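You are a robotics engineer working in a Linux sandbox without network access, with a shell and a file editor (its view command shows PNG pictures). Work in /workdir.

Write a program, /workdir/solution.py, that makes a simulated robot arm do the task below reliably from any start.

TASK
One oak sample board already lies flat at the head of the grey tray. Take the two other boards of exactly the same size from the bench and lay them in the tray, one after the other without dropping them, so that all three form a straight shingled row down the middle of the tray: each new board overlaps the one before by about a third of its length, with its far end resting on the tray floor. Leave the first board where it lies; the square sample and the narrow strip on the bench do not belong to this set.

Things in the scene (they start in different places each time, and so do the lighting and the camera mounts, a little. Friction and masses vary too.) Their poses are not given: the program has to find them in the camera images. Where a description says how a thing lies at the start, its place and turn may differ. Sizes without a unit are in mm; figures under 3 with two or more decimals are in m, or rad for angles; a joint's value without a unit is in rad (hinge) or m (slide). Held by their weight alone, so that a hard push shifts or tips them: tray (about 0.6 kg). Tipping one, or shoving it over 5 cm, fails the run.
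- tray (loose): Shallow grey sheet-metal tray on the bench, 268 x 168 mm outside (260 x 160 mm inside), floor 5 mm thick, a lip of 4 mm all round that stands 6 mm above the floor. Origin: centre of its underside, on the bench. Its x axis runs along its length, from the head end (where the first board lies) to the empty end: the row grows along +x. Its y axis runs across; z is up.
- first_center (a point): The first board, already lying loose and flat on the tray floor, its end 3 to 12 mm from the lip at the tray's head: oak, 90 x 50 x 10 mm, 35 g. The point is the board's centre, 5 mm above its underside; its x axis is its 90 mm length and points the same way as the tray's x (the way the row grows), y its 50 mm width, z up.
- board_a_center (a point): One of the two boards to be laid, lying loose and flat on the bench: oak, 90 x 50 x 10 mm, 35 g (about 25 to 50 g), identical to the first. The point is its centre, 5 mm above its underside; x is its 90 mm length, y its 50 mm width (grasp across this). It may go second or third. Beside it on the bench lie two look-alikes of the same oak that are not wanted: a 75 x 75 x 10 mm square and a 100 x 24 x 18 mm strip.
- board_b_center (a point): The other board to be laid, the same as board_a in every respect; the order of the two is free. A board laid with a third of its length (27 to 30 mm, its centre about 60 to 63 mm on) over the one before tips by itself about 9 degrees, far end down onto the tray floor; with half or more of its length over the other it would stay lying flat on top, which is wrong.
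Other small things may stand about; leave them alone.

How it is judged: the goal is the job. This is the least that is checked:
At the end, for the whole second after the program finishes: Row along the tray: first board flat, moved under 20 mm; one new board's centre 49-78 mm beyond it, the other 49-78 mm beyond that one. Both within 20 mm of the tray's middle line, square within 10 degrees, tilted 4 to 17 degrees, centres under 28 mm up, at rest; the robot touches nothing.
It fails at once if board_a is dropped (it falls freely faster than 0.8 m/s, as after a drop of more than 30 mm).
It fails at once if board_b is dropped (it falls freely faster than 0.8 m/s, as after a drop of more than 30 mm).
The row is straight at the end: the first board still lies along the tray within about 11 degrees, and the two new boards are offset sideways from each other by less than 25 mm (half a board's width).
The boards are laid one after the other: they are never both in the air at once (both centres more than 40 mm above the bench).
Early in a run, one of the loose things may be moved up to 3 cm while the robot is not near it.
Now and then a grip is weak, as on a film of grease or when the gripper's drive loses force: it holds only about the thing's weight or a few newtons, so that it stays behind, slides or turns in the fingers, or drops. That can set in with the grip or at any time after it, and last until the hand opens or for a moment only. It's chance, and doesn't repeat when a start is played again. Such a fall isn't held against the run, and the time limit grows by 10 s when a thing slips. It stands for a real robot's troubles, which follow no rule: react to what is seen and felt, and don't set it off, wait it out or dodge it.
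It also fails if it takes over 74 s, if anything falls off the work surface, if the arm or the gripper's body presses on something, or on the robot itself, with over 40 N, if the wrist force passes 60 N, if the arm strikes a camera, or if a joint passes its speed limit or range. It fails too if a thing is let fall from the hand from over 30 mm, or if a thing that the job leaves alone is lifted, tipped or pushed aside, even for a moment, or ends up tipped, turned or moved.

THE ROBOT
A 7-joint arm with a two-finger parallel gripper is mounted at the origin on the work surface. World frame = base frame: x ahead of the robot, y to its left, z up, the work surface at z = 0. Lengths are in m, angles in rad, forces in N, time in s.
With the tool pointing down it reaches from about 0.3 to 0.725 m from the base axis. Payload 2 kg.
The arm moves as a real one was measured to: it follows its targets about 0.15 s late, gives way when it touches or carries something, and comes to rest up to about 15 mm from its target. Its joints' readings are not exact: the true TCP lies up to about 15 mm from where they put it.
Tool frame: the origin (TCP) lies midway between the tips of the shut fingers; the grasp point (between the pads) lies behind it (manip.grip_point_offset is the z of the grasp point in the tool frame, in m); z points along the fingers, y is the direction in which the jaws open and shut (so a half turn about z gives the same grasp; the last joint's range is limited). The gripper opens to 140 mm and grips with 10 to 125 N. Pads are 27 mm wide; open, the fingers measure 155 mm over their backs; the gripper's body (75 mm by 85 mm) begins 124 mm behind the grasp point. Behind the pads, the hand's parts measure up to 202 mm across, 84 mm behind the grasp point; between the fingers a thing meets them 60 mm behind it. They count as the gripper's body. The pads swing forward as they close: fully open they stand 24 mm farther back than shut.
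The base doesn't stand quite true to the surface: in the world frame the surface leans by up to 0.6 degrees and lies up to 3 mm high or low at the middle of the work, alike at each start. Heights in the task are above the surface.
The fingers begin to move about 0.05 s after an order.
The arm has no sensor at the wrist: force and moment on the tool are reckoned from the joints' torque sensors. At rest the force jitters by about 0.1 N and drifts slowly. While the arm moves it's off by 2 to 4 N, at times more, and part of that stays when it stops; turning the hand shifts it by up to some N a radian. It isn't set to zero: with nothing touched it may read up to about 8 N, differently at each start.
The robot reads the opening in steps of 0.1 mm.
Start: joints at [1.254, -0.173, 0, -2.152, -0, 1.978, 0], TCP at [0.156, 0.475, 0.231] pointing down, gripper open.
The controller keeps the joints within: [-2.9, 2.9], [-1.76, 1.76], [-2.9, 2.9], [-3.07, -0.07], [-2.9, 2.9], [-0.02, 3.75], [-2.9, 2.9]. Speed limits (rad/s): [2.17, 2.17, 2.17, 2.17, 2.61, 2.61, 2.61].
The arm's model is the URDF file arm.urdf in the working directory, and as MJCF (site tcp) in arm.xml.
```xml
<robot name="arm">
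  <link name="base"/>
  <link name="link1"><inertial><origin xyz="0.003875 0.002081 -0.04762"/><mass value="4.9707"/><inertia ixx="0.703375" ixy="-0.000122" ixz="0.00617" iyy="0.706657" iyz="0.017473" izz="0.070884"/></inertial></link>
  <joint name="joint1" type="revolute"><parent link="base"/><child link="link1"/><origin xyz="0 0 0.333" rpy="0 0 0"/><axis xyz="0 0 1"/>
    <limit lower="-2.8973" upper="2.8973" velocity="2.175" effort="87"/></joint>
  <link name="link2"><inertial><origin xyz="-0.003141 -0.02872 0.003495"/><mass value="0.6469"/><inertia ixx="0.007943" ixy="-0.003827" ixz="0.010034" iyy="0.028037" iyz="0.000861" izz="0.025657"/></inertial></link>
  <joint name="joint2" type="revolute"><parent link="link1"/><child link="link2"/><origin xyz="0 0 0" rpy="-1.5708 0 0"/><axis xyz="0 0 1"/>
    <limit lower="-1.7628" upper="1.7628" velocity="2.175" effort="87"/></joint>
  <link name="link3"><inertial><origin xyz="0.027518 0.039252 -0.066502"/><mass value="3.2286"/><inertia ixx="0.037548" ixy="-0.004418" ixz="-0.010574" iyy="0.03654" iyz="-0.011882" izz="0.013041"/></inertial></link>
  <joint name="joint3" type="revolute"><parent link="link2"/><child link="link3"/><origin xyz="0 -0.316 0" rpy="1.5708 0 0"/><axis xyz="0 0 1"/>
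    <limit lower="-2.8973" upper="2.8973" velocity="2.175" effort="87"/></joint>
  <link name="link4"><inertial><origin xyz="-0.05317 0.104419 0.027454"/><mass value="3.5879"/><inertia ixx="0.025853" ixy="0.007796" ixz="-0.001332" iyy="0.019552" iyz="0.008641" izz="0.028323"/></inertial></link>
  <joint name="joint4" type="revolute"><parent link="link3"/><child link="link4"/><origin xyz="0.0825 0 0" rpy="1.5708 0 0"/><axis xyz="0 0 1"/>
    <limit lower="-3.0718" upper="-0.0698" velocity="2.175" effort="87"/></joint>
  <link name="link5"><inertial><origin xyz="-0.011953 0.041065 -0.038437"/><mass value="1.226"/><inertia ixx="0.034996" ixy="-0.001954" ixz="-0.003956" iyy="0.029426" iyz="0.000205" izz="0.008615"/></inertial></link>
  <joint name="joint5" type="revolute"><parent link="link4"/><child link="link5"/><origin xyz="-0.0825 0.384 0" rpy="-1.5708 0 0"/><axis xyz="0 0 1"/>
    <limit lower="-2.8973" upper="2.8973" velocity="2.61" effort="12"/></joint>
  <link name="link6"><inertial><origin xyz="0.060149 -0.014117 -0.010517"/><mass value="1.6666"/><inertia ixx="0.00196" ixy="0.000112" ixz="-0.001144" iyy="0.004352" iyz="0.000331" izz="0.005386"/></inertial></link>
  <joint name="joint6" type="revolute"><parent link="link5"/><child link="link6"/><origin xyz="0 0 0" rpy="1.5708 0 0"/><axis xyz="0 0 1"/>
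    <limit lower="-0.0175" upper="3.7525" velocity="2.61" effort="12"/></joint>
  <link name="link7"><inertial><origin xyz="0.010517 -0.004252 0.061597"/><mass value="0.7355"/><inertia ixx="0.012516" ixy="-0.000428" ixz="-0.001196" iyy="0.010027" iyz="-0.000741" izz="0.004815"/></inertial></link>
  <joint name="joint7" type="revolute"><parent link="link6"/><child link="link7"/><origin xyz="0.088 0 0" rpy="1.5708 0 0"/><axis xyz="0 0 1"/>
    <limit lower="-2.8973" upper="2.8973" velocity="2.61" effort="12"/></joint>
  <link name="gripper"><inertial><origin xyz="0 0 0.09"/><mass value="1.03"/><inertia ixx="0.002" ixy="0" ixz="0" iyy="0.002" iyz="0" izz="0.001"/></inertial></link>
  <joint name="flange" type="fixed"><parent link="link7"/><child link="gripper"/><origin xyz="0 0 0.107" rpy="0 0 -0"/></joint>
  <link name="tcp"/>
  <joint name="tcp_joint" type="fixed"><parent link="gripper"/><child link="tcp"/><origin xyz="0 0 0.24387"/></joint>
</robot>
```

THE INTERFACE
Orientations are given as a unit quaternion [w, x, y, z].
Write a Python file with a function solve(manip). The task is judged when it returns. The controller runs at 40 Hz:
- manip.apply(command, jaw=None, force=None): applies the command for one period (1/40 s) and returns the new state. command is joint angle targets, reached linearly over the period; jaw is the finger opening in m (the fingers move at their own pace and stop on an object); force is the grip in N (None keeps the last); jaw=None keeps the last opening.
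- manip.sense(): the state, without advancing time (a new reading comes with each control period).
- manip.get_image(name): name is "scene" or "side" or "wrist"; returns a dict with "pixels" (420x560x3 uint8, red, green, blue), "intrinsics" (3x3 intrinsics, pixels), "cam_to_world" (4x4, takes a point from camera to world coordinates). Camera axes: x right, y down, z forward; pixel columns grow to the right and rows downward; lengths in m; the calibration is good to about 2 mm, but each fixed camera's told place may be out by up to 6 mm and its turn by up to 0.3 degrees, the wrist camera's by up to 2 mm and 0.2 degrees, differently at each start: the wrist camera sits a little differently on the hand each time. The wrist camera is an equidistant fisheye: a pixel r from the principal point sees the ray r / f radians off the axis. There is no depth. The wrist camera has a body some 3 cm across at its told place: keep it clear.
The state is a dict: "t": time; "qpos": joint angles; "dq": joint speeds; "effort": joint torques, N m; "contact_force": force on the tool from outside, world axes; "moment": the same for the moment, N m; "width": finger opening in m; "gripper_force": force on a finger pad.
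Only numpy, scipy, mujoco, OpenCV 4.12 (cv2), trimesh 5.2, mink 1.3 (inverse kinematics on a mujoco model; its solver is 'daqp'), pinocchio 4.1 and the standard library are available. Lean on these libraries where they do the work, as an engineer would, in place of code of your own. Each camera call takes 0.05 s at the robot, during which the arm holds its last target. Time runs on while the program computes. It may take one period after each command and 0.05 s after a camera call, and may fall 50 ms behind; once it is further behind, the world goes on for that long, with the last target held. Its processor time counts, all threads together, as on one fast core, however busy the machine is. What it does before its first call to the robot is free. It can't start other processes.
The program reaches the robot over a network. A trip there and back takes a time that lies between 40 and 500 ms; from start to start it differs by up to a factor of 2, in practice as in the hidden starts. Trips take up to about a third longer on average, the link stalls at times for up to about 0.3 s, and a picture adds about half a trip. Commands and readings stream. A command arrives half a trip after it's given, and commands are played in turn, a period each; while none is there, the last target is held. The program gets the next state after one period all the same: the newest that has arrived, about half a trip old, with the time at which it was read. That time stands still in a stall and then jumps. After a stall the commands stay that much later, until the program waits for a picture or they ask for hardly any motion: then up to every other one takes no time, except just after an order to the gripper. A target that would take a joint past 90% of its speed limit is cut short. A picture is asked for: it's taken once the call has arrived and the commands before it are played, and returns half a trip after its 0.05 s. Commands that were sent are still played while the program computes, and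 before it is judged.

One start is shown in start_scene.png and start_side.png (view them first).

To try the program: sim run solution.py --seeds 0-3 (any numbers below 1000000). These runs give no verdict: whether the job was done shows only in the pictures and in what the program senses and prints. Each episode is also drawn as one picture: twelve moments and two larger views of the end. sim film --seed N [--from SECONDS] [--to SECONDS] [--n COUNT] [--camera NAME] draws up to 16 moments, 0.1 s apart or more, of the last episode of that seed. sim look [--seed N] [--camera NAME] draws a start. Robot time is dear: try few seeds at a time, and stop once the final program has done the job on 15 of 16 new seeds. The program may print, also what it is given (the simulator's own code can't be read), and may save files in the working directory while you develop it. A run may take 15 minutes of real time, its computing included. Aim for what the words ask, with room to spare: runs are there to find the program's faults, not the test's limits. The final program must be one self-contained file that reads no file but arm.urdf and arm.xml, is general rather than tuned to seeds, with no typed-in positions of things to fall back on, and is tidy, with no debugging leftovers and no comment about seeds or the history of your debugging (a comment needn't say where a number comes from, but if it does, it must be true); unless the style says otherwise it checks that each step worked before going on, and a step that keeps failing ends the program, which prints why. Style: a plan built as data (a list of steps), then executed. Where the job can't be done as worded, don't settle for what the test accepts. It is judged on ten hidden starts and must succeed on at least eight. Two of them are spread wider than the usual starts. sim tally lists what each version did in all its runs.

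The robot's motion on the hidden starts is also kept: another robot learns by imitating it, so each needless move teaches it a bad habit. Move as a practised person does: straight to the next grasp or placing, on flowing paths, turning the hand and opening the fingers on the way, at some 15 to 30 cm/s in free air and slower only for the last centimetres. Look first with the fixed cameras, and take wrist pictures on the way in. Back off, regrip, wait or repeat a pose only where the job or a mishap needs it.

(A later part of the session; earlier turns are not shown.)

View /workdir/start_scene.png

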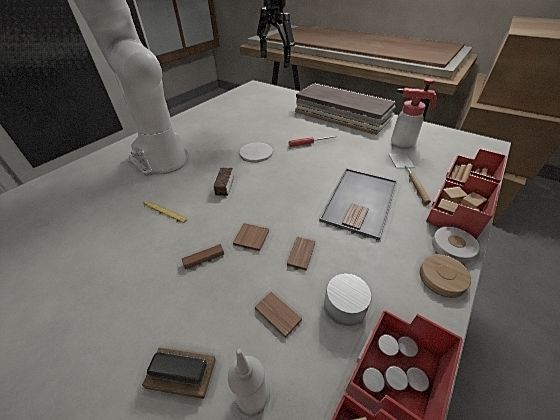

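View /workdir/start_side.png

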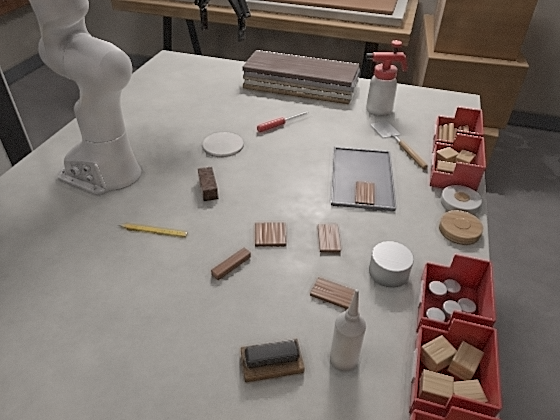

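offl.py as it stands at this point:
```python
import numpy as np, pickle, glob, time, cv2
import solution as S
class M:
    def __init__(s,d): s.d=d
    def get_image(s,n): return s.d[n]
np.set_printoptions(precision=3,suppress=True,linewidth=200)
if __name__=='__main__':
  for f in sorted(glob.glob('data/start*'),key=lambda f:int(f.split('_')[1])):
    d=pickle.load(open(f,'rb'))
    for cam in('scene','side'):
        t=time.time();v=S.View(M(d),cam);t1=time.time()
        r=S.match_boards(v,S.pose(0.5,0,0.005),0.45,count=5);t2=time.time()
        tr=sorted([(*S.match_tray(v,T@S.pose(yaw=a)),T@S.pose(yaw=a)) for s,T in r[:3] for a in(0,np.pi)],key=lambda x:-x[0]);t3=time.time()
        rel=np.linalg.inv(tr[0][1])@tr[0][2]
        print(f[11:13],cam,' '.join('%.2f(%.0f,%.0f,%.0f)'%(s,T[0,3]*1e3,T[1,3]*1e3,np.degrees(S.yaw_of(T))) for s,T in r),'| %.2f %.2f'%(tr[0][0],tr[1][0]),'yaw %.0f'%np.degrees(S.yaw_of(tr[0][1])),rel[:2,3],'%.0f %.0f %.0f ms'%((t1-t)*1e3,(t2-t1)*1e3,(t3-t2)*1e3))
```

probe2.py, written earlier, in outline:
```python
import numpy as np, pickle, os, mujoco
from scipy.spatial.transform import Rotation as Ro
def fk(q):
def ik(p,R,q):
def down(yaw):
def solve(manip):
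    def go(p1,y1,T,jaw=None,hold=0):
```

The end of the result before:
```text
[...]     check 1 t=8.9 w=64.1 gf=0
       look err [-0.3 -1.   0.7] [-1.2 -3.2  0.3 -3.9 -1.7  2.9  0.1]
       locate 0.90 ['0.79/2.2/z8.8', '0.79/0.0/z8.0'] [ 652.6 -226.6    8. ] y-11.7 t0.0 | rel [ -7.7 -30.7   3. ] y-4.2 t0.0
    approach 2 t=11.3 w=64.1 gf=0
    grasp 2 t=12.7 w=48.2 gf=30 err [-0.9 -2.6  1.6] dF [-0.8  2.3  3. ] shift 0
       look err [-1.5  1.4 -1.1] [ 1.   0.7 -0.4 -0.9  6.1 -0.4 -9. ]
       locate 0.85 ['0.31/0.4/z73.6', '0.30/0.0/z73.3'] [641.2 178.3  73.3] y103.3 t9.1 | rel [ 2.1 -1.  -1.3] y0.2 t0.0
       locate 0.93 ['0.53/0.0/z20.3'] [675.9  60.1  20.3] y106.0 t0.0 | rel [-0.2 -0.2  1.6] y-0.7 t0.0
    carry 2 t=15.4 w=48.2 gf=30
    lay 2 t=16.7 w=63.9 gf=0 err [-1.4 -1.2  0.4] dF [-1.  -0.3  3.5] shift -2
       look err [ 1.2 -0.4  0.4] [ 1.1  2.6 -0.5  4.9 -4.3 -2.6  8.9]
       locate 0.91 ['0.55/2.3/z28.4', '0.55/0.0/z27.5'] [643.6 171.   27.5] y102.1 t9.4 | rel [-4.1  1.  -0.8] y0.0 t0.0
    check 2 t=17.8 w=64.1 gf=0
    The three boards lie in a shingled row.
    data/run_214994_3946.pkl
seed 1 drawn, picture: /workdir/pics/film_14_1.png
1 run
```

```bash
cd /workdir; cat > show.py <<'E'
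import sys,pickle,glob,os,numpy as np,cv2
from offl import *
f=sys.argv[1] if len(sys.argv)>1 else max(glob.glob('data/run*'),key=os.path.getmtime)
L=pickle.load(open(f,'rb'));t=[]
for i,(k,n,im,st) in enumerate(L['ims']):
    if n!='wrist': continue
    v=S.View(M({n:im}),n);p=im['pixels'][...,::-1].copy()
    for j,ar,a,kw,r in L['ev']:
        if j==i and r is not None:
            for x in v.project(S.apply(r,S.outline(r,v.camera[:3,3])[0]))[::3]: p[int(round(x[1]))%420,int(round(x[0]))%560]=(0,255,0)
    t.append(p)
if len(sys.argv)>2: t=[t[int(i)] for i in sys.argv[2].split(',')]
while len(t)%3:t.append(t[0]*0)
cv2.imwrite('pics/o.png',np.vstack([np.hstack(t[i:i+3]) for i in range(0,len(t),3)]))
E
python show.py
```

View /workdir/pics/o.png

View /workdir/pics/film_14_1.png

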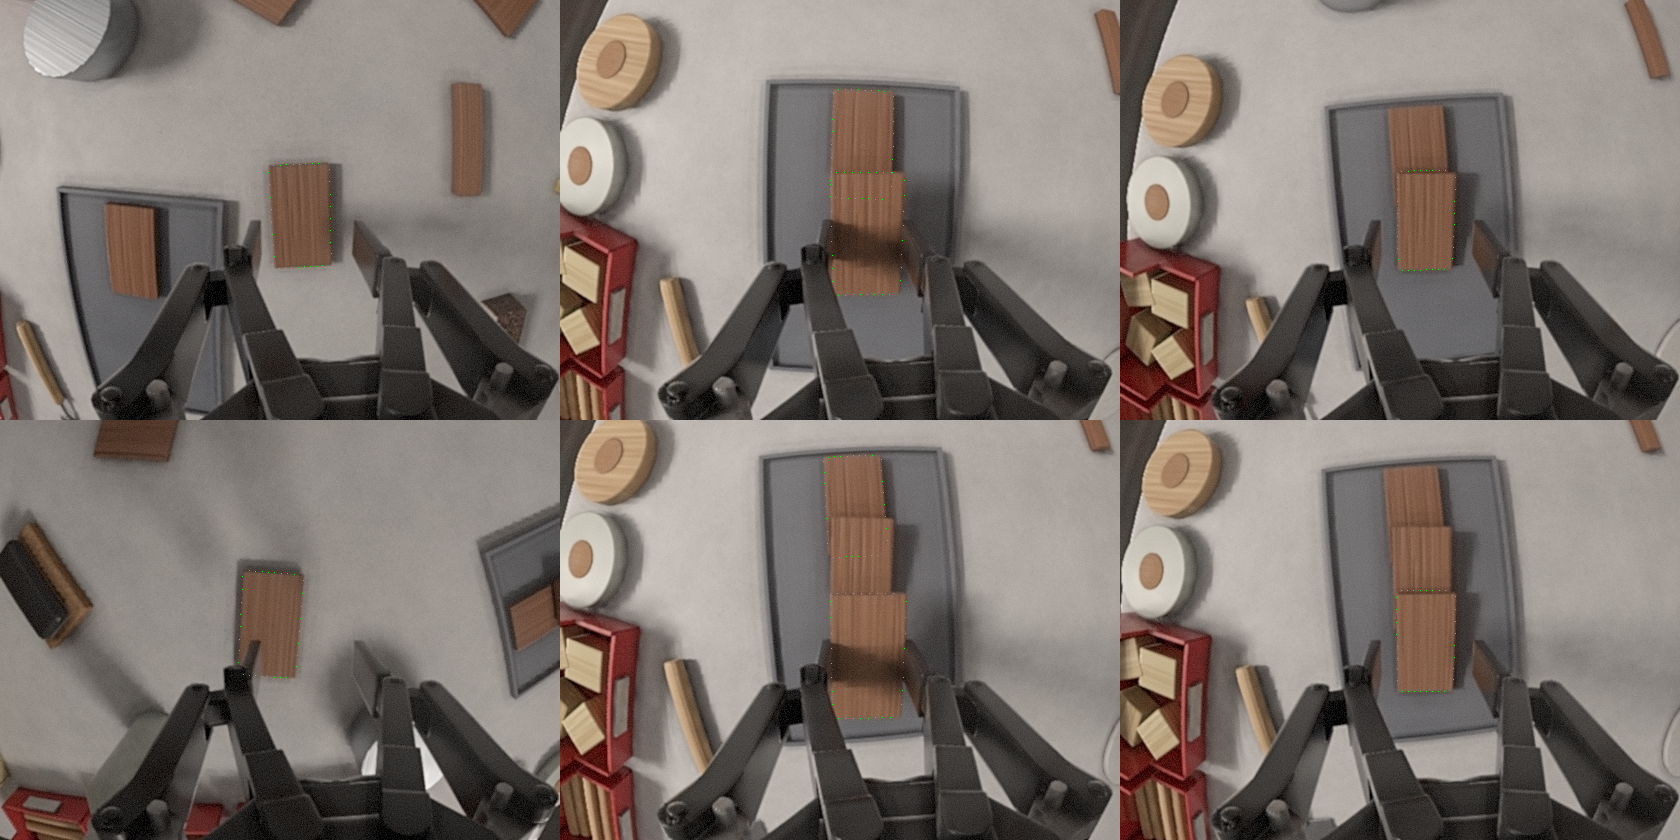

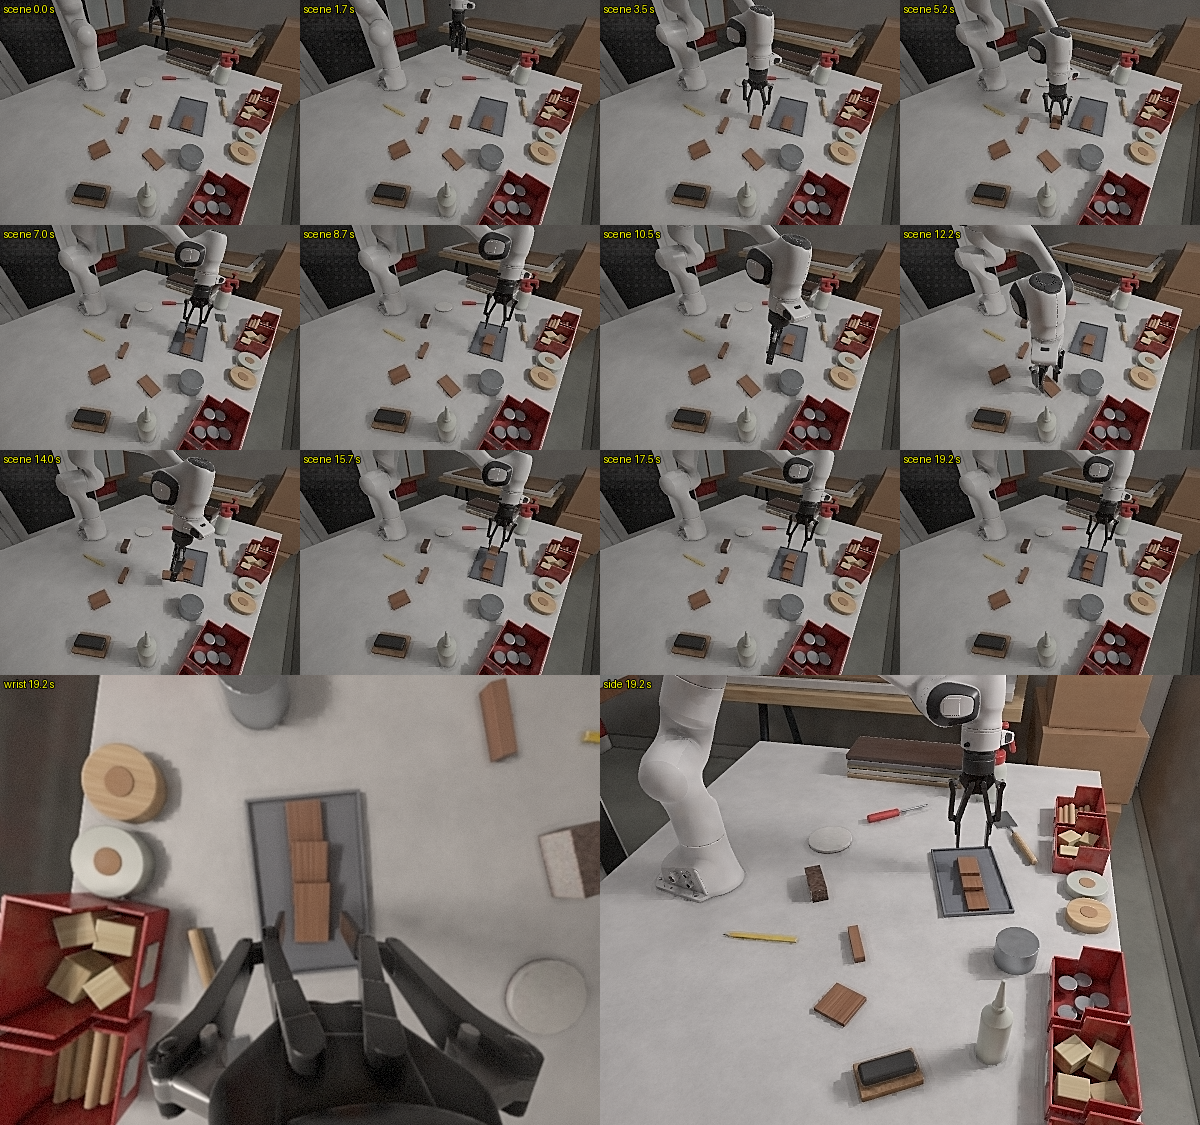

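```bash
cd /workdir; cat > tr.py <<'E'
import sys,pickle,glob,os,numpy as np
from probe2 import fk
np.set_printoptions(precision=1,suppress=True,linewidth=200)
L=pickle.load(open(sys.argv[1],'rb'));a,b=float(sys.argv[2]),float(sys.argv[3]);st=int(sys.argv[4]) if len(sys.argv)>4 else 2
for c,q,j,s in L['ticks'][::st]:
    if a<=s['t']<=b: print('%.2f'%s['t'],fk(q)[0]*1e3,fk(s['qpos'])[0]*1e3,(s['qpos']-q)*1e3,s['contact_force'],j,'%.1f %.1f'%(s['width']*1e3,s['gripper_force']))
E
f=$(ls -t data/run*|head -1); python tr.py $f 3.3 9; python tr.py $f 11.8 13.3
```

```text
3.32 [538.  -23.3  62.8] [511.4   9.4  71.2] [ 61.7 -80.8  -0.  -81.7  -0.   -5.1  72.9] [ 0.8 -0.2  0.4] 0.064 64.1 0.0
3.37 [541.2 -27.4  61.5] [518.9  -0.5  67.9] [ 49.8 -66.6  -0.1 -69.4   0.   -3.2  55.9] [ 1.   1.1 -0.2] 0.064 64.1 0.0
3.41 [543.2 -29.9  60.6] [524.6  -8.1  65.4] [ 39.7 -53.7  -0.  -57.6   0.   -2.3  42.8] [ 3.  -0.6 -0.4] 0.064 64.1 0.0
3.46 [544.1 -31.2  60.2] [530.5 -16.   62.8] [ 27.2 -36.6  -0.  -41.2  -0.   -1.9  27.9] [ 1.9 -2.5  0.2] 0.064 64.1 0.0
3.51 [544.5 -31.7  60. ] [535.  -22.3  60.7] [ 16.4 -21.6   0.  -26.4   0.   -1.9  16.2] [ 2.3  0.4 -1.5] 0.064 64.1 0.0
3.57 [544.5 -31.8  60. ] [538.6 -27.5  58.8] [  7.2  -8.5   0.  -13.7   0.   -1.9   6.9] [ 2.1 -2.1 -0.6] 0.064 64.1 0.0
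3.83 [541.9 -32.2  56.8] [541.9 -32.2  56.7] [-0.   0.1  0.   0.1  0.   0.   0. ] [ 0.5  1.4 -3.7] None 64.1 0.0
3.88 [541.9 -32.1  56.7] [542.  -32.2  56.7] [-0.   0.2 -0.   0.2  0.  -0.  -0. ] [ 0.6  1.3 -3. ] None 64.1 0.0
3.94 [542.  -31.9  56.4] [542.  -32.2  56.7] [-0.4 -0.6  0.   0.2 -0.  -0.8 -0.4] [ 0.8  1.3 -2.5] None 64.1 0.0
3.98 [542.2 -31.3  55. ] [542.  -32.2  56.8] [-1.6 -3.6 -0.   0.3  0.  -3.9 -1.2] [ 0.4  1.3 -2.5] None 64.1 0.0
4.03 [542.6 -30.4  51.8] [542.  -32.1  56.8] [ -3.3  -9.9   0.    1.4   0.  -11.8  -0.4] [ 0.2  1.3 -2.6] None 64.1 0.0
4.08 [543.  -29.6  46.4] [542.  -32.2  56.6] [ -4.9 -19.2  -0.    4.8   0.3 -25.8   5.5] [ 0.4  2.  -3.1] None 64.1 0.0
4.14 [543.2 -29.1  39.5] [542.1 -32.   55.5] [ -5.7 -28.7  -0.   10.3   0.6 -43.   17.6] [ 0.7  0.6 -1.1] None 64.1 0.0
4.19 [543.3 -28.8  32.2] [542.5 -31.3  53.2] [ -4.9 -36.1  -0.   16.    0.9 -58.3  31.4] [ 1.3 -2.3 -0.1] None 64.1 0.0
4.23 [543.4 -28.7  25.6] [543.1 -30.4  49.8] [ -3.5 -40.9   0.   19.4   1.1 -67.6  40.9] [ 2.1 -1.   0.2] None 64.1 0.0
4.29 [543.4 -28.6  20.1] [543.6 -29.1  42.6] [ -1.2 -38.9   0.   16.7   1.1 -60.9  35.5] [1.  1.2 0.7] None 64.1 0.0
4.33 [543.4 -28.6  15.7] [543.7 -28.6  37.8] [ -0.2 -39.8   0.   13.6   1.1 -57.   26.1] [-1.2  0.2 -0.8] None 64.1 0.0
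4.39 [543.4 -28.6  12.3] [543.5 -28.   28.2] [  0.9 -31.1   0.    6.1   1.2 -37.8   8.4] [ 1.1 -1.6 -1.9] None 64.1 0.0
4.43 [543.4 -28.6   9.5] [543.4 -27.9  23.1] [  1.  -27.8   0.    3.1   1.1 -30.6   2.1] [ 1.2 -0.9 -2.9] None 64.1 0.0
4.49 [543.4 -28.6   7. ] [543.2 -27.8  17.3] [  1.  -22.1   0.    0.7   1.2 -22.3   0.2] [ 2.9 -1.3 -1.6] None 64.1 0.0
4.53 [543.4 -28.6   4.5] [543.1 -27.8  14.1] [  1.1 -21.    0.   -0.    1.2 -20.5   0.3] [ 0.5 -0.1 -2.3] None 64.1 0.0
4.59 [543.4 -28.6   2.2] [543.  -27.8  10.6] [  1.1 -18.9   0.   -0.6   1.2 -17.7   0.3] [-0.  -0.5 -0.5] None 64.1 0.0
4.63 [543.4 -28.6   0.5] [543.  -27.8   8.5] [  1.  -18.1   0.   -0.8   1.2 -16.7   0.2] [ 0.8 -1.3  0.1] None 64.1 0.0
4.68 [543.4 -28.6  -0.3] [543.  -27.8   6.1] [  1.1 -14.7   0.   -1.2   1.2 -12.9   0.2] [ 0.1 -0.1 -1.3] None 64.1 0.0
4.74 [543.4 -28.6  -0.5] [543.1 -27.8   3.3] [ 1.1 -9.3  0.  -1.6  1.2 -7.1  0.2] [ 2.   0.3 -0.9] None 64.1 0.0
4.78 [543.4 -28.6  -0.5] [543.1 -27.8   1.9] [ 1.  -6.3  0.  -1.8  1.2 -4.   0.2] [1.5 0.7 0.8] None 64.1 0.0
4.83 [543.4 -28.6  -0.5] [543.4 -27.8   1.4] [ 1.2 -5.   0.1 -1.9  1.2 -1.6  0.2] [2.7 0.4 1.5] 0.0 64.1 0.0
4.89 [543.4 -28.6  -0.5] [543.6 -27.7   1.3] [ 1.3 -4.9  0.  -2.2  1.2 -0.3  0.2] [ 1.9 -1.2  2.3] 0.0 64.1 0.7
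4.93 [543.4 -28.6  -0.5] [543.7 -27.7   1.3] [ 1.3 -4.8 -0.  -2.2  1.2  0.1  0.2] [ 1.1 -1.2  3.1] 0.0 64.1 1.0
4.98 [543.4 -28.6  -0.5] [543.9 -27.7   1.4] [ 1.3 -4.9  0.  -2.3  1.2  0.7  0.2] [-1.7 -0.9 16.1] 0.0 61.8 8.0
5.04 [543.4 -28.6  -0.5] [544.4 -28.3   3. ] [ 1.5 -8.6 -0.5 -3.  -1.1 -0.2  0.2] [-6.   3.2 26.1] 0.0 48.5 27.3
5.08 [543.4 -28.6  -0.5] [544.6 -28.4   3.7] [  1.5 -10.5  -0.6  -4.1  -1.1   0.6   0.2] [ 1.3 -0.2  0.2] 0.0 48.2 30.5
5.13 [543.4 -28.6  -0.5] [544.2 -28.2   3.1] [ 1.6 -9.4 -0.6 -4.4 -1.2  1.   0.2] [ 0.4  0.8 12.1] None 48.2 37.1
5.18 [543.4 -28.6  -0.3] [544.3 -28.2   3.1] [ 1.7 -9.1 -0.6 -4.4 -1.2  1.5  0.2] [-0.   0.8  6.3] None 48.2 32.5
5.24 [543.4 -28.6   0.6] [544.3 -28.2   3.1] [ 1.7 -7.2 -0.6 -4.5 -1.2  3.5  0.2] [0.2 1.4 8.8] None 48.2 34.6
5.28 [543.4 -28.6   3. ] [544.3 -28.2   3.1] [ 1.7 -2.2 -0.6 -4.9 -1.2  8.9  0.2] [0.3 1.6 7.7] None 48.2 33.9
5.34 [543.4 -28.6   7.5] [544.3 -28.2   3.2] [ 1.7  7.1 -0.5 -5.7 -1.2 19.1  0.2] [0.4 1.6 7.4] None 48.2 33.7
5.39 [543.5 -28.5  14.2] [544.4 -28.2   3.4] [ 1.5 20.4 -0.5 -7.4 -1.2 34.4  0.2] [1.4 1.2 1.2] None 48.2 30.7
5.43 [543.6 -28.3  23.2] [544.5 -28.2   3.8] [  1.1  37.   -0.6 -10.6  -1.3  54.5  -0.3] [ 0.9 -0.4 -0.4] None 48.2 30.5
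5.48 [544.3 -27.3  34.2] [544.3 -28.2   5.5] [ -0.7  53.   -0.6 -16.9  -1.3  76.4  -2.1] [ 0.8  0.1 -2.7] None 48.2 30.5
5.54 [546.5 -24.2  46.1] [544.3 -28.2  10.3] [ -6.7  60.6  -0.6 -27.9  -0.8  94.1  -8.7] [ 2.6 -1.1 -4.3] None 48.2 30.5
5.58 [551.7 -17.   55.8] [544.6 -28.1  16. ] [-21.8  56.1  -0.6 -45.7   4.4 105.2 -31. ] [-0.8 -1.9 -3.2] None 48.2 30.5
5.63 [558.9  -6.9  61. ] [545.5 -27.7  25.3] [-42.7  33.3  -0.6 -63.8  14.8  97.2 -66.6] [ 1.  -2.4 -2.4] None 48.2 30.5
5.67 [566.6   3.9  63.5] [546.8 -26.5  34.7] [ -64.3    5.9   -0.6  -80.    29.7   81.9 -109.1] [ 0.1  0.  -1.3] None 48.2 30.5
5.73 [574.4  14.8  64.7] [550.9 -21.1  48. ] [ -78.9  -25.1   -0.6  -85.2   47.8   52.7 -147.6] [-0.9 -3.   3.4] None 48.2 30.5
5.78 [582.3  25.7  65.3] [557.2 -12.5  56.2] [ -86.6  -44.    -0.6  -88.    64.2   36.  -175. ] [ 0.4 -4.4  1. ] None 48.2 30.5
5.84 [590.1  36.7  65.4] [565.7  -0.3  61.7] [ -85.8  -55.4   -0.6  -88.6   74.    28.  -184.5] [-0.1 -1.8  1. ] None 48.2 30.5
5.88 [597.9  47.7  65.3] [570.7   6.9  63.6] [ -94.6  -69.4   -0.5 -103.6   87.1   31.4 -208.4] [ 1.3  0.6 -0.1] None 48.2 30.5
5.93 [605.8  58.6  65. ] [579.6  19.7  65.4] [ -90.   -76.    -0.5 -108.8   87.6   36.1 -202.2] [ 1.4 -1.1 -0.5] None 48.2 30.5
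5.98 [613.6  69.6  64.7] [587.3  30.8  66. ] [ -88.3  -83.7   -0.5 -119.3   86.5   44.5 -197.3] [-1.  -1.8 -1.3] None 48.2 30.5
6.04 [621.4  80.5  64.2] [596.3  43.8  66. ] [ -81.   -86.7   -0.4 -125.    77.1   52.4 -176.6] [ 2.2 -0.5 -1.5] None 48.2 30.5
6.08 [628.9  90.9  63.8] [602.8  53.1  65.7] [ -80.1  -94.7   -0.3 -138.6   71.1   61.7 -167. ] [ 1.2 -0.8  0.3] None 48.2 30.5
6.14 [635.5 100.2  63.4] [611.9  66.1  65.1] [ -68.4  -90.8   -0.3 -135.6   53.9   64.2 -132.8] [-0.  -0.5 -1.8] None 49.3 13.3
6.18 [640.9 107.8  63. ] [618.4  75.4  64.7] [ -61.7  -89.8   -0.2 -136.    41.9   65.9 -110.4] [ 0.6 -0.7 -2.4] None 49.8 4.8
6.23 [645.1 113.6  62.7] [626.   86.1  64.1] [ -49.2  -78.9   -0.2 -121.4   27.2   60.5  -79.3] [ 1.6  1.1 -0.8] None 49.8 3.6
6.28 [647.9 117.6  62.5] [633.2  96.2  63.7] [-36.3 -63.9  -0.2 -99.5  15.7  51.2 -52.2] [-0.3  2.2 -2.2] None 49.8 3.1
6.33 [649.5 119.8  62.4] [639.3 105.   63.3] [-24.5 -47.1  -0.2 -74.3   8.6  40.1 -32.2] [ 1.5  0.4 -1.4] None 47.6 35.5
6.38 [650.2 120.8  62.4] [644.1 112.1  62.9] [-14.6 -31.   -0.2 -49.7   5.4  29.5 -19.4] [1.4 0.4 0.7] None 47.6 35.6
6.43 [650.4 121.   62.4] [647.5 117.4  62.6] [ -7.4 -17.8  -0.2 -29.4   4.6  20.9 -12.3] [ 2.6  2.  -2.5] None 47.6 35.6
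6.48 [650.4 121.1  62.4] [649.8 120.8  62.3] [ -2.7  -8.8  -0.2 -15.6   4.6  15.2  -8.9] [ 4.2 -0.6 -2.2] None 47.6 35.6
6.74 [651.7 123.4  61.7] [651.7 123.4  61.7] [ 0.   0.1 -0.   0.1  0.  -0.  -0. ] [ 2.1  0.3 -0.5] None 47.6 35.6
6.79 [651.7 123.4  61.7] [651.7 123.4  61.7] [ 0.2  0.1 -0.2  0.1  0.1  0.  -0. ] [ 2.4  0.3 -0.6] None 47.6 35.6
6.83 [652.  123.1  61.5] [651.7 123.4  61.6] [ 0.7 -0.7 -0.2 -0.7  0.1 -0.1  0.3] [ 2.1  0.6 -0.6] None 47.6 35.6
6.89 [653.  122.2  60.8] [651.8 123.4  61.7] [ 2.5 -4.  -0.2 -3.8  0.2 -0.   0.2] [ 2.1  0.5 -0.6] None 47.6 35.6
6.94 [654.7 120.4  58.6] [651.8 123.5  61.7] [  5.4 -12.4  -0.2 -11.6   0.8   1.   -7.3] [ 2.8  0.8 -0.5] None 47.6 35.6
6.99 [656.3 118.7  54.3] [651.9 123.4  61.6] [  7.6 -26.   -0.2 -23.    2.2   3.9 -31.6] [3.1 0.8 0. ] None 47.6 35.6
7.03 [657.2 117.9  49. ] [652.3 123.1  61.3] [  7.8 -40.1  -0.2 -33.5   3.8   7.4 -65.3] [ 1.7  0.  -1.3] None 47.6 35.6
7.08 [657.6 117.5  44.1] [653.6 121.9  60. ] [  5.7 -47.3  -0.2 -36.3   5.    7.8 -89.8] [-0.3 -0.9 -0.1] None 47.6 35.6
7.13 [657.7 117.4  40.2] [655.4 120.   57. ] [  2.9 -44.4  -0.2 -29.    5.8   2.6 -87.7] [ 0.1 -1.   1.8] None 47.6 35.6
7.19 [657.8 117.3  37.2] [656.9 118.2  51.6] [  0.6 -32.   -0.2 -14.1   5.4  -6.8 -55.1] [ 3.  -2.7 -0.2] None 47.6 35.6
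7.24 [657.8 117.3  34.5] [657.4 117.2  46.5] [ -0.  -22.5  -0.2  -4.    4.6 -13.3 -24.9] [ 0.8 -0.3 -2.1] None 47.6 35.6
7.29 [657.8 117.3  32. ] [657.3 116.6  42.3] [ -0.2 -16.7  -0.2   1.4   3.7 -17.9  -7.4] [ 1.1 -1.1 -0.8] None 47.6 35.6
7.33 [657.8 117.3  29.6] [656.6 116.1  39.4] [ -0.1 -15.5  -0.2   2.8   3.3 -21.3  -3.6] [ 0.5 -0.7 -0.9] None 47.6 35.6
7.39 [657.8 117.3  27.5] [656.4 116.1  36.2] [ -0.  -13.3  -0.2   3.5   3.1 -21.4  -3.6] [ 1.  -1.7 -1.1] None 47.6 35.6
7.44 [657.8 117.3  26.2] [656.4 116.2  33.7] [  0.  -11.3  -0.2   3.5   2.9 -19.7  -3.7] [-1.3  0.2 -2.5] None 47.6 35.6
7.47 [657.8 117.3  25.8] [656.4 116.2  32. ] [  0.   -9.4  -0.2   3.2   2.6 -17.6  -3.5] [-0.  -0.8 -1.5] None 47.6 35.6
7.54 [657.8 117.3  25.7] [656.3 116.2  28.9] [ -0.2  -4.8  -0.2   2.2   1.7 -12.2  -2.5] [ 0.7  0.1 -1.8] None 47.6 35.6
7.58 [657.8 117.3  25.7] [656.3 116.2  27.4] [-0.3 -2.6 -0.2  1.7  1.2 -9.6 -2. ] [ 1.4 -0.7 -1.1] None 47.6 35.6
7.64 [657.8 117.3  25.7] [656.3 116.1  26.4] [-0.4 -1.  -0.3  1.3  0.7 -7.6 -1.6] [ 2.5 -1.1  0.5] 0.064 47.6 35.7
7.69 [657.8 117.3  25.7] [656.5 116.2  26.4] [-0.4 -1.  -0.2  1.4  0.5 -7.4 -1.4] [ 2.6 -0.8  0.2] 0.064 47.6 35.6
7.74 [657.8 117.3  25.7] [656.5 116.1  26.4] [-0.4 -1.  -0.3  1.3  0.5 -7.2 -1.4] [ 2.7 -1.1  0.7] 0.064 47.6 35.6
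7.79 [657.8 117.3  25.7] [656.6 116.1  26.4] [-0.4 -1.  -0.2  1.3  0.4 -7.1 -1.3] [ 3.  -1.   0.3] 0.064 57.4 0.0
7.83 [657.8 117.3  25.7] [656.5 116.1  26.4] [-0.4 -1.  -0.2  1.3  0.4 -7.1 -1.3] [ 2.9 -1.1  0.3] 0.064 63.5 0.0
7.89 [657.8 117.3  25.7] [656.5 116.1  26.4] [-0.5 -0.9 -0.3  1.3  0.4 -7.1 -1.4] [ 3.1 -1.3  0.3] 0.064 63.9 0.0
7.94 [657.8 117.3  25.7] [656.5 116.1  26.4] [-0.5 -1.  -0.2  1.3  0.4 -7.1 -1.3] [ 3.1 -1.4  0.5] None 64.1 0.0
7.98 [657.8 117.3  25.9] [656.5 116.1  26.4] [-0.5 -0.7 -0.2  1.3  0.3 -6.8 -1.3] [ 3.2 -1.6  0.6] None 64.1 0.0
8.03 [657.8 117.3  26.8] [656.5 116.1  26.4] [-0.6  0.7 -0.2  1.   0.1 -5.1 -0.9] [ 3.3 -1.6  0.7] None 64.1 0.0
8.08 [657.8 117.3  29.2] [656.5 116.1  26.4] [-0.7  4.3 -0.2  0.2 -0.7 -0.8  0.2] [ 3.2 -1.4  0.8] None 64.1 0.0
8.14 [657.8 117.3  33.7] [656.5 116.1  26.4] [-1.  11.  -0.2 -1.4 -2.1  7.4  2.1] [ 3.3 -1.2  0.9] None 64.1 0.0
8.19 [657.8 117.3  40.4] [656.6 116.1  26.5] [-1.4 20.6 -0.2 -4.1 -4.2 19.7  5. ] [ 2.9 -0.9 -0. ] None 64.1 0.0
8.23 [657.8 117.3  49.1] [657.  116.2  27.4] [-2.  31.8 -0.2 -8.2 -6.8 36.   8.8] [ 1.3  0.7 -1.8] None 64.1 0.0
8.29 [657.8 117.3  59.1] [657.9 116.3  31. ] [ -2.6  40.5  -0.1 -12.4  -9.7  51.2  13. ] [ 0.8 -2.6 -0.5] None 64.1 0.0
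8.33 [657.8 117.3  68.6] [658.5 116.2  35.6] [ -3.2  47.1   0.2 -15.8 -12.3  62.1  16.9] [ 2.7 -1.  -2.6] None 64.1 0.0
8.38 [657.8 117.3  76.5] [659.1 116.2  43.2] [ -3.1  47.    0.3 -16.8 -13.3  63.6  19.2] [ 1.5  1.7 -2.8] None 64.1 0.0
8.43 [657.8 117.3  82.2] [659.5 116.3  52.6] [ -2.6  41.6   0.3 -15.1 -12.6  56.8  18.9] [ 2.  -0.9 -3.9] None 64.1 0.0
8.49 [657.8 117.3  85.6] [659.6 116.6  64.4] [ -1.7  30.7   0.3  -9.9 -10.4  40.8  16.4] [ 1.5 -2.   0.5] None 64.1 0.0
8.53 [657.8 117.3  87.2] [659.7 116.6  71.9] [-1.1 23.   0.3 -5.8 -8.9 29.1 14.4] [-0.8 -0.8  0.3] None 64.1 0.0
8.59 [657.8 117.3  87.7] [659.6 116.8  80.1] [-0.4 13.3  0.3 -0.1 -6.7 13.7 11.5] [1.2 0.2 1.7] None 64.1 0.0
8.63 [657.8 117.3  87.7] [659.4 116.7  84. ] [-0.1  8.4  0.3  2.6 -5.7  6.   9.9] [ 0.5 -0.3  1.8] None 64.1 0.0
8.69 [657.8 117.3  87.7] [659.3 116.7  87.1] [ 0.   4.3  0.3  4.4 -4.8  0.1  8.6] [ 0.3 -1.1  0.1] None 64.1 0.0
8.93 [659.1 116.6  88.1] [659.1 116.6  88.1] [-0.3  0.   0.3  0.  -0.2 -0.   0.1] [ 0.6 -0.1 -0.8] 0.064 64.1 0.0
8.99 [659.1 116.5  88.1] [659.1 116.6  88.1] [-0.   0.1  0.3  0.2 -0.1 -0.2  0.3] [ 0.7  0.3 -1. ] 0.064 64.1 0.0
11.85 [ 652.8 -226.    27.6] [ 655.2 -217.2   51.3] [ 12.9 -31.7   0.3  13.2  -0.1 -47.4 -30.1] [-3.5 -3.1  2. ] None 64.1 0.0
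11.90 [ 652.7 -226.3   22.4] [ 653.2 -221.9   44.5] [  5.8 -30.5   0.3  10.9   0.6 -44.6 -19.6] [-4.3 -4.3 -0.1] None 64.1 0.0
11.95 [ 652.6 -226.5   18.3] [ 652.1 -224.6   37.1] [  1.8 -26.7   0.3   8.5   0.8 -38.9 -10.5] [-3.  -2.7 -1.7] None 64.1 0.0
11.99 [ 652.6 -226.5   15. ] [ 651.7 -225.7   31.4] [  0.2 -23.8   0.3   6.7   0.8 -34.2  -6.8] [-3.6 -2.3 -3.3] None 64.1 0.0
12.04 [ 652.6 -226.6   12.4] [ 651.4 -226.2   25.5] [ -0.7 -19.6   0.3   4.7   0.9 -28.2  -6.8] [-3.6 -2.8 -0.6] None 64.1 0.0
12.09 [ 652.6 -226.6    9.8] [ 651.3 -226.3   20.7] [ -0.8 -16.7   0.3   3.3   0.8 -23.9  -6.7] [-3.7 -2.4 -0. ] None 64.1 0.0
12.13 [ 652.6 -226.6    7.4] [ 651.3 -226.3   17.6] [ -0.8 -15.9   0.3   2.8   0.9 -22.5  -6.8] [-3.  -2.  -1.5] None 64.1 0.0
12.19 [ 652.6 -226.6    5.2] [ 651.2 -226.3   14.1] [ -0.8 -14.    0.3   2.2   0.8 -20.1  -6.8] [-3.4 -0.7 -1.1] None 64.1 0.0
12.24 [ 652.6 -226.6    3.7] [ 651.3 -226.3   11.5] [ -0.8 -12.5   0.3   1.8   0.9 -18.1  -6.7] [-3.7 -1.  -0.2] None 64.1 0.0
12.29 [ 652.6 -226.6    3.1] [ 651.2 -226.3    9.1] [ -0.9  -9.7   0.3   1.4   0.9 -14.9  -6.7] [-3.8 -2.1  1.7] None 64.1 0.0
12.35 [ 652.6 -226.6    3. ] [ 651.3 -226.3    6.4] [ -0.8  -5.7   0.3   0.8   0.9 -10.4  -6.7] [-3.6 -3.4 -1.3] None 64.1 0.0
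12.40 [ 652.6 -226.6    3. ] [ 651.3 -226.3    4.6] [-0.8 -2.9  0.3  0.5  0.8 -7.3 -6.7] [-3.5 -2.5 -1.1] None 64.1 0.0
12.44 [ 652.6 -226.6    3. ] [ 651.2 -226.3    3.7] [-0.8 -1.6  0.3  0.3  0.8 -5.9 -6.7] [-4.7 -2.7  1.2] 0.0 64.1 0.0
12.49 [ 652.6 -226.6    3. ] [ 651.2 -226.3    3.3] [-0.8 -0.9  0.3  0.3  0.8 -5.2 -6.8] [-3.9 -1.4  1.2] 0.0 64.1 0.0
12.55 [ 652.6 -226.6    3. ] [ 651.2 -226.3    3.2] [-0.8 -0.7  0.3  0.2  0.8 -5.  -6.7] [-3.9 -1.4  1.8] 0.0 64.1 0.0
12.60 [ 652.6 -226.6    3. ] [ 651.2 -227.1    3.3] [-0.7 -0.8 -0.4  0.3 -1.  -4.6 -6.7] [-7.4 -5.8  7.5] 0.0 54.2 3.5
12.64 [ 652.6 -226.6    3. ] [ 651.5 -228.8    4.4] [-1.6 -2.2 -1.7  0.4 -0.2 -3.4 -6.8] [-2.9 -1.7  1.8] 0.0 48.2 30.3
12.70 [ 652.6 -226.6    3. ] [ 651.5 -229.3    4.4] [-2.5 -2.2 -1.7  0.2  0.5 -2.9 -6.8] [-4.5 -1.5 -0.1] None 48.2 30.4
12.75 [ 652.6 -226.6    3. ] [ 651.4 -229.2    4.2] [-2.5 -1.9 -1.6  0.1  0.7 -2.6 -6.8] [-5.  -1.7  2.8] None 48.2 30.7
12.79 [ 652.6 -226.6    3.5] [ 651.5 -229.1    4.2] [-2.4 -1.2 -1.6  0.   0.7 -1.7 -6.8] [-5.5 -1.4  3.2] None 48.2 30.8
12.84 [ 652.6 -226.6    5.1] [ 651.4 -229.1    4.2] [-2.5  1.2 -1.6 -0.3  0.7  1.  -6.8] [-4.8 -1.7  2.4] None 48.2 30.7
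12.90 [ 652.6 -226.6    8.5] [ 651.5 -229.1    4.2] [-2.5  6.4 -1.6 -1.   0.7  7.  -6.8] [-4.8 -1.4  2.5] None 48.2 30.6
12.95 [ 652.6 -226.5   14.1] [ 651.5 -229.1    4.3] [-2.5 14.9 -1.6 -2.3  0.7 16.8 -6.9] [-4.6 -1.9  0.7] None 48.2 30.5
13.00 [ 652.6 -226.2   21.9] [ 651.7 -229.1    4.7] [-3.  26.2 -1.5 -4.1  0.7 30.5 -7.3] [-4.1 -3.6 -1.3] None 48.2 30.3
13.04 [ 652.5 -224.9   31.9] [ 652.  -229.     5.9] [-4.8 40.  -1.2 -5.5  0.8 46.4 -9.1] [-3.6 -1.7 -1.8] None 48.2 30.3
13.10 [ 652.4 -220.6   42.9] [ 652.3 -228.8   10.1] [-10.6  53.7  -0.8  -1.9   0.7  56.9 -14.9] [-5.  -1.7 -3.8] None 48.2 30.3
13.14 [ 652.2 -211.6   52.3] [ 652.6 -228.5   15.1] [-22.8  68.   -0.5   9.9   0.8  59.8 -22. ] [-4.2 -2.3 -3.8] None 48.2 30.3
13.19 [ 651.9 -199.7   58.2] [ 653.1 -227.7   23.6] [-38.1  74.3  -0.5  26.7   1.2  51.  -20.8] [-5.5 -3.4 -2.3] None 48.2 30.3
13.24 [ 651.5 -186.7   62. ] [ 653.6 -224.8   34. ] [-52.3  72.6  -0.5  41.5   2.   37.1  -7. ] [-1.6 -4.  -3.2] None 48.2 30.3
13.29 [ 651.2 -173.5   64.5] [ 654.  -218.    44.8] [-61.9  65.   -0.5  50.5   2.7  22.7  21.7] [-2.9 -6.6  0.4] None 48.2 30.3
```

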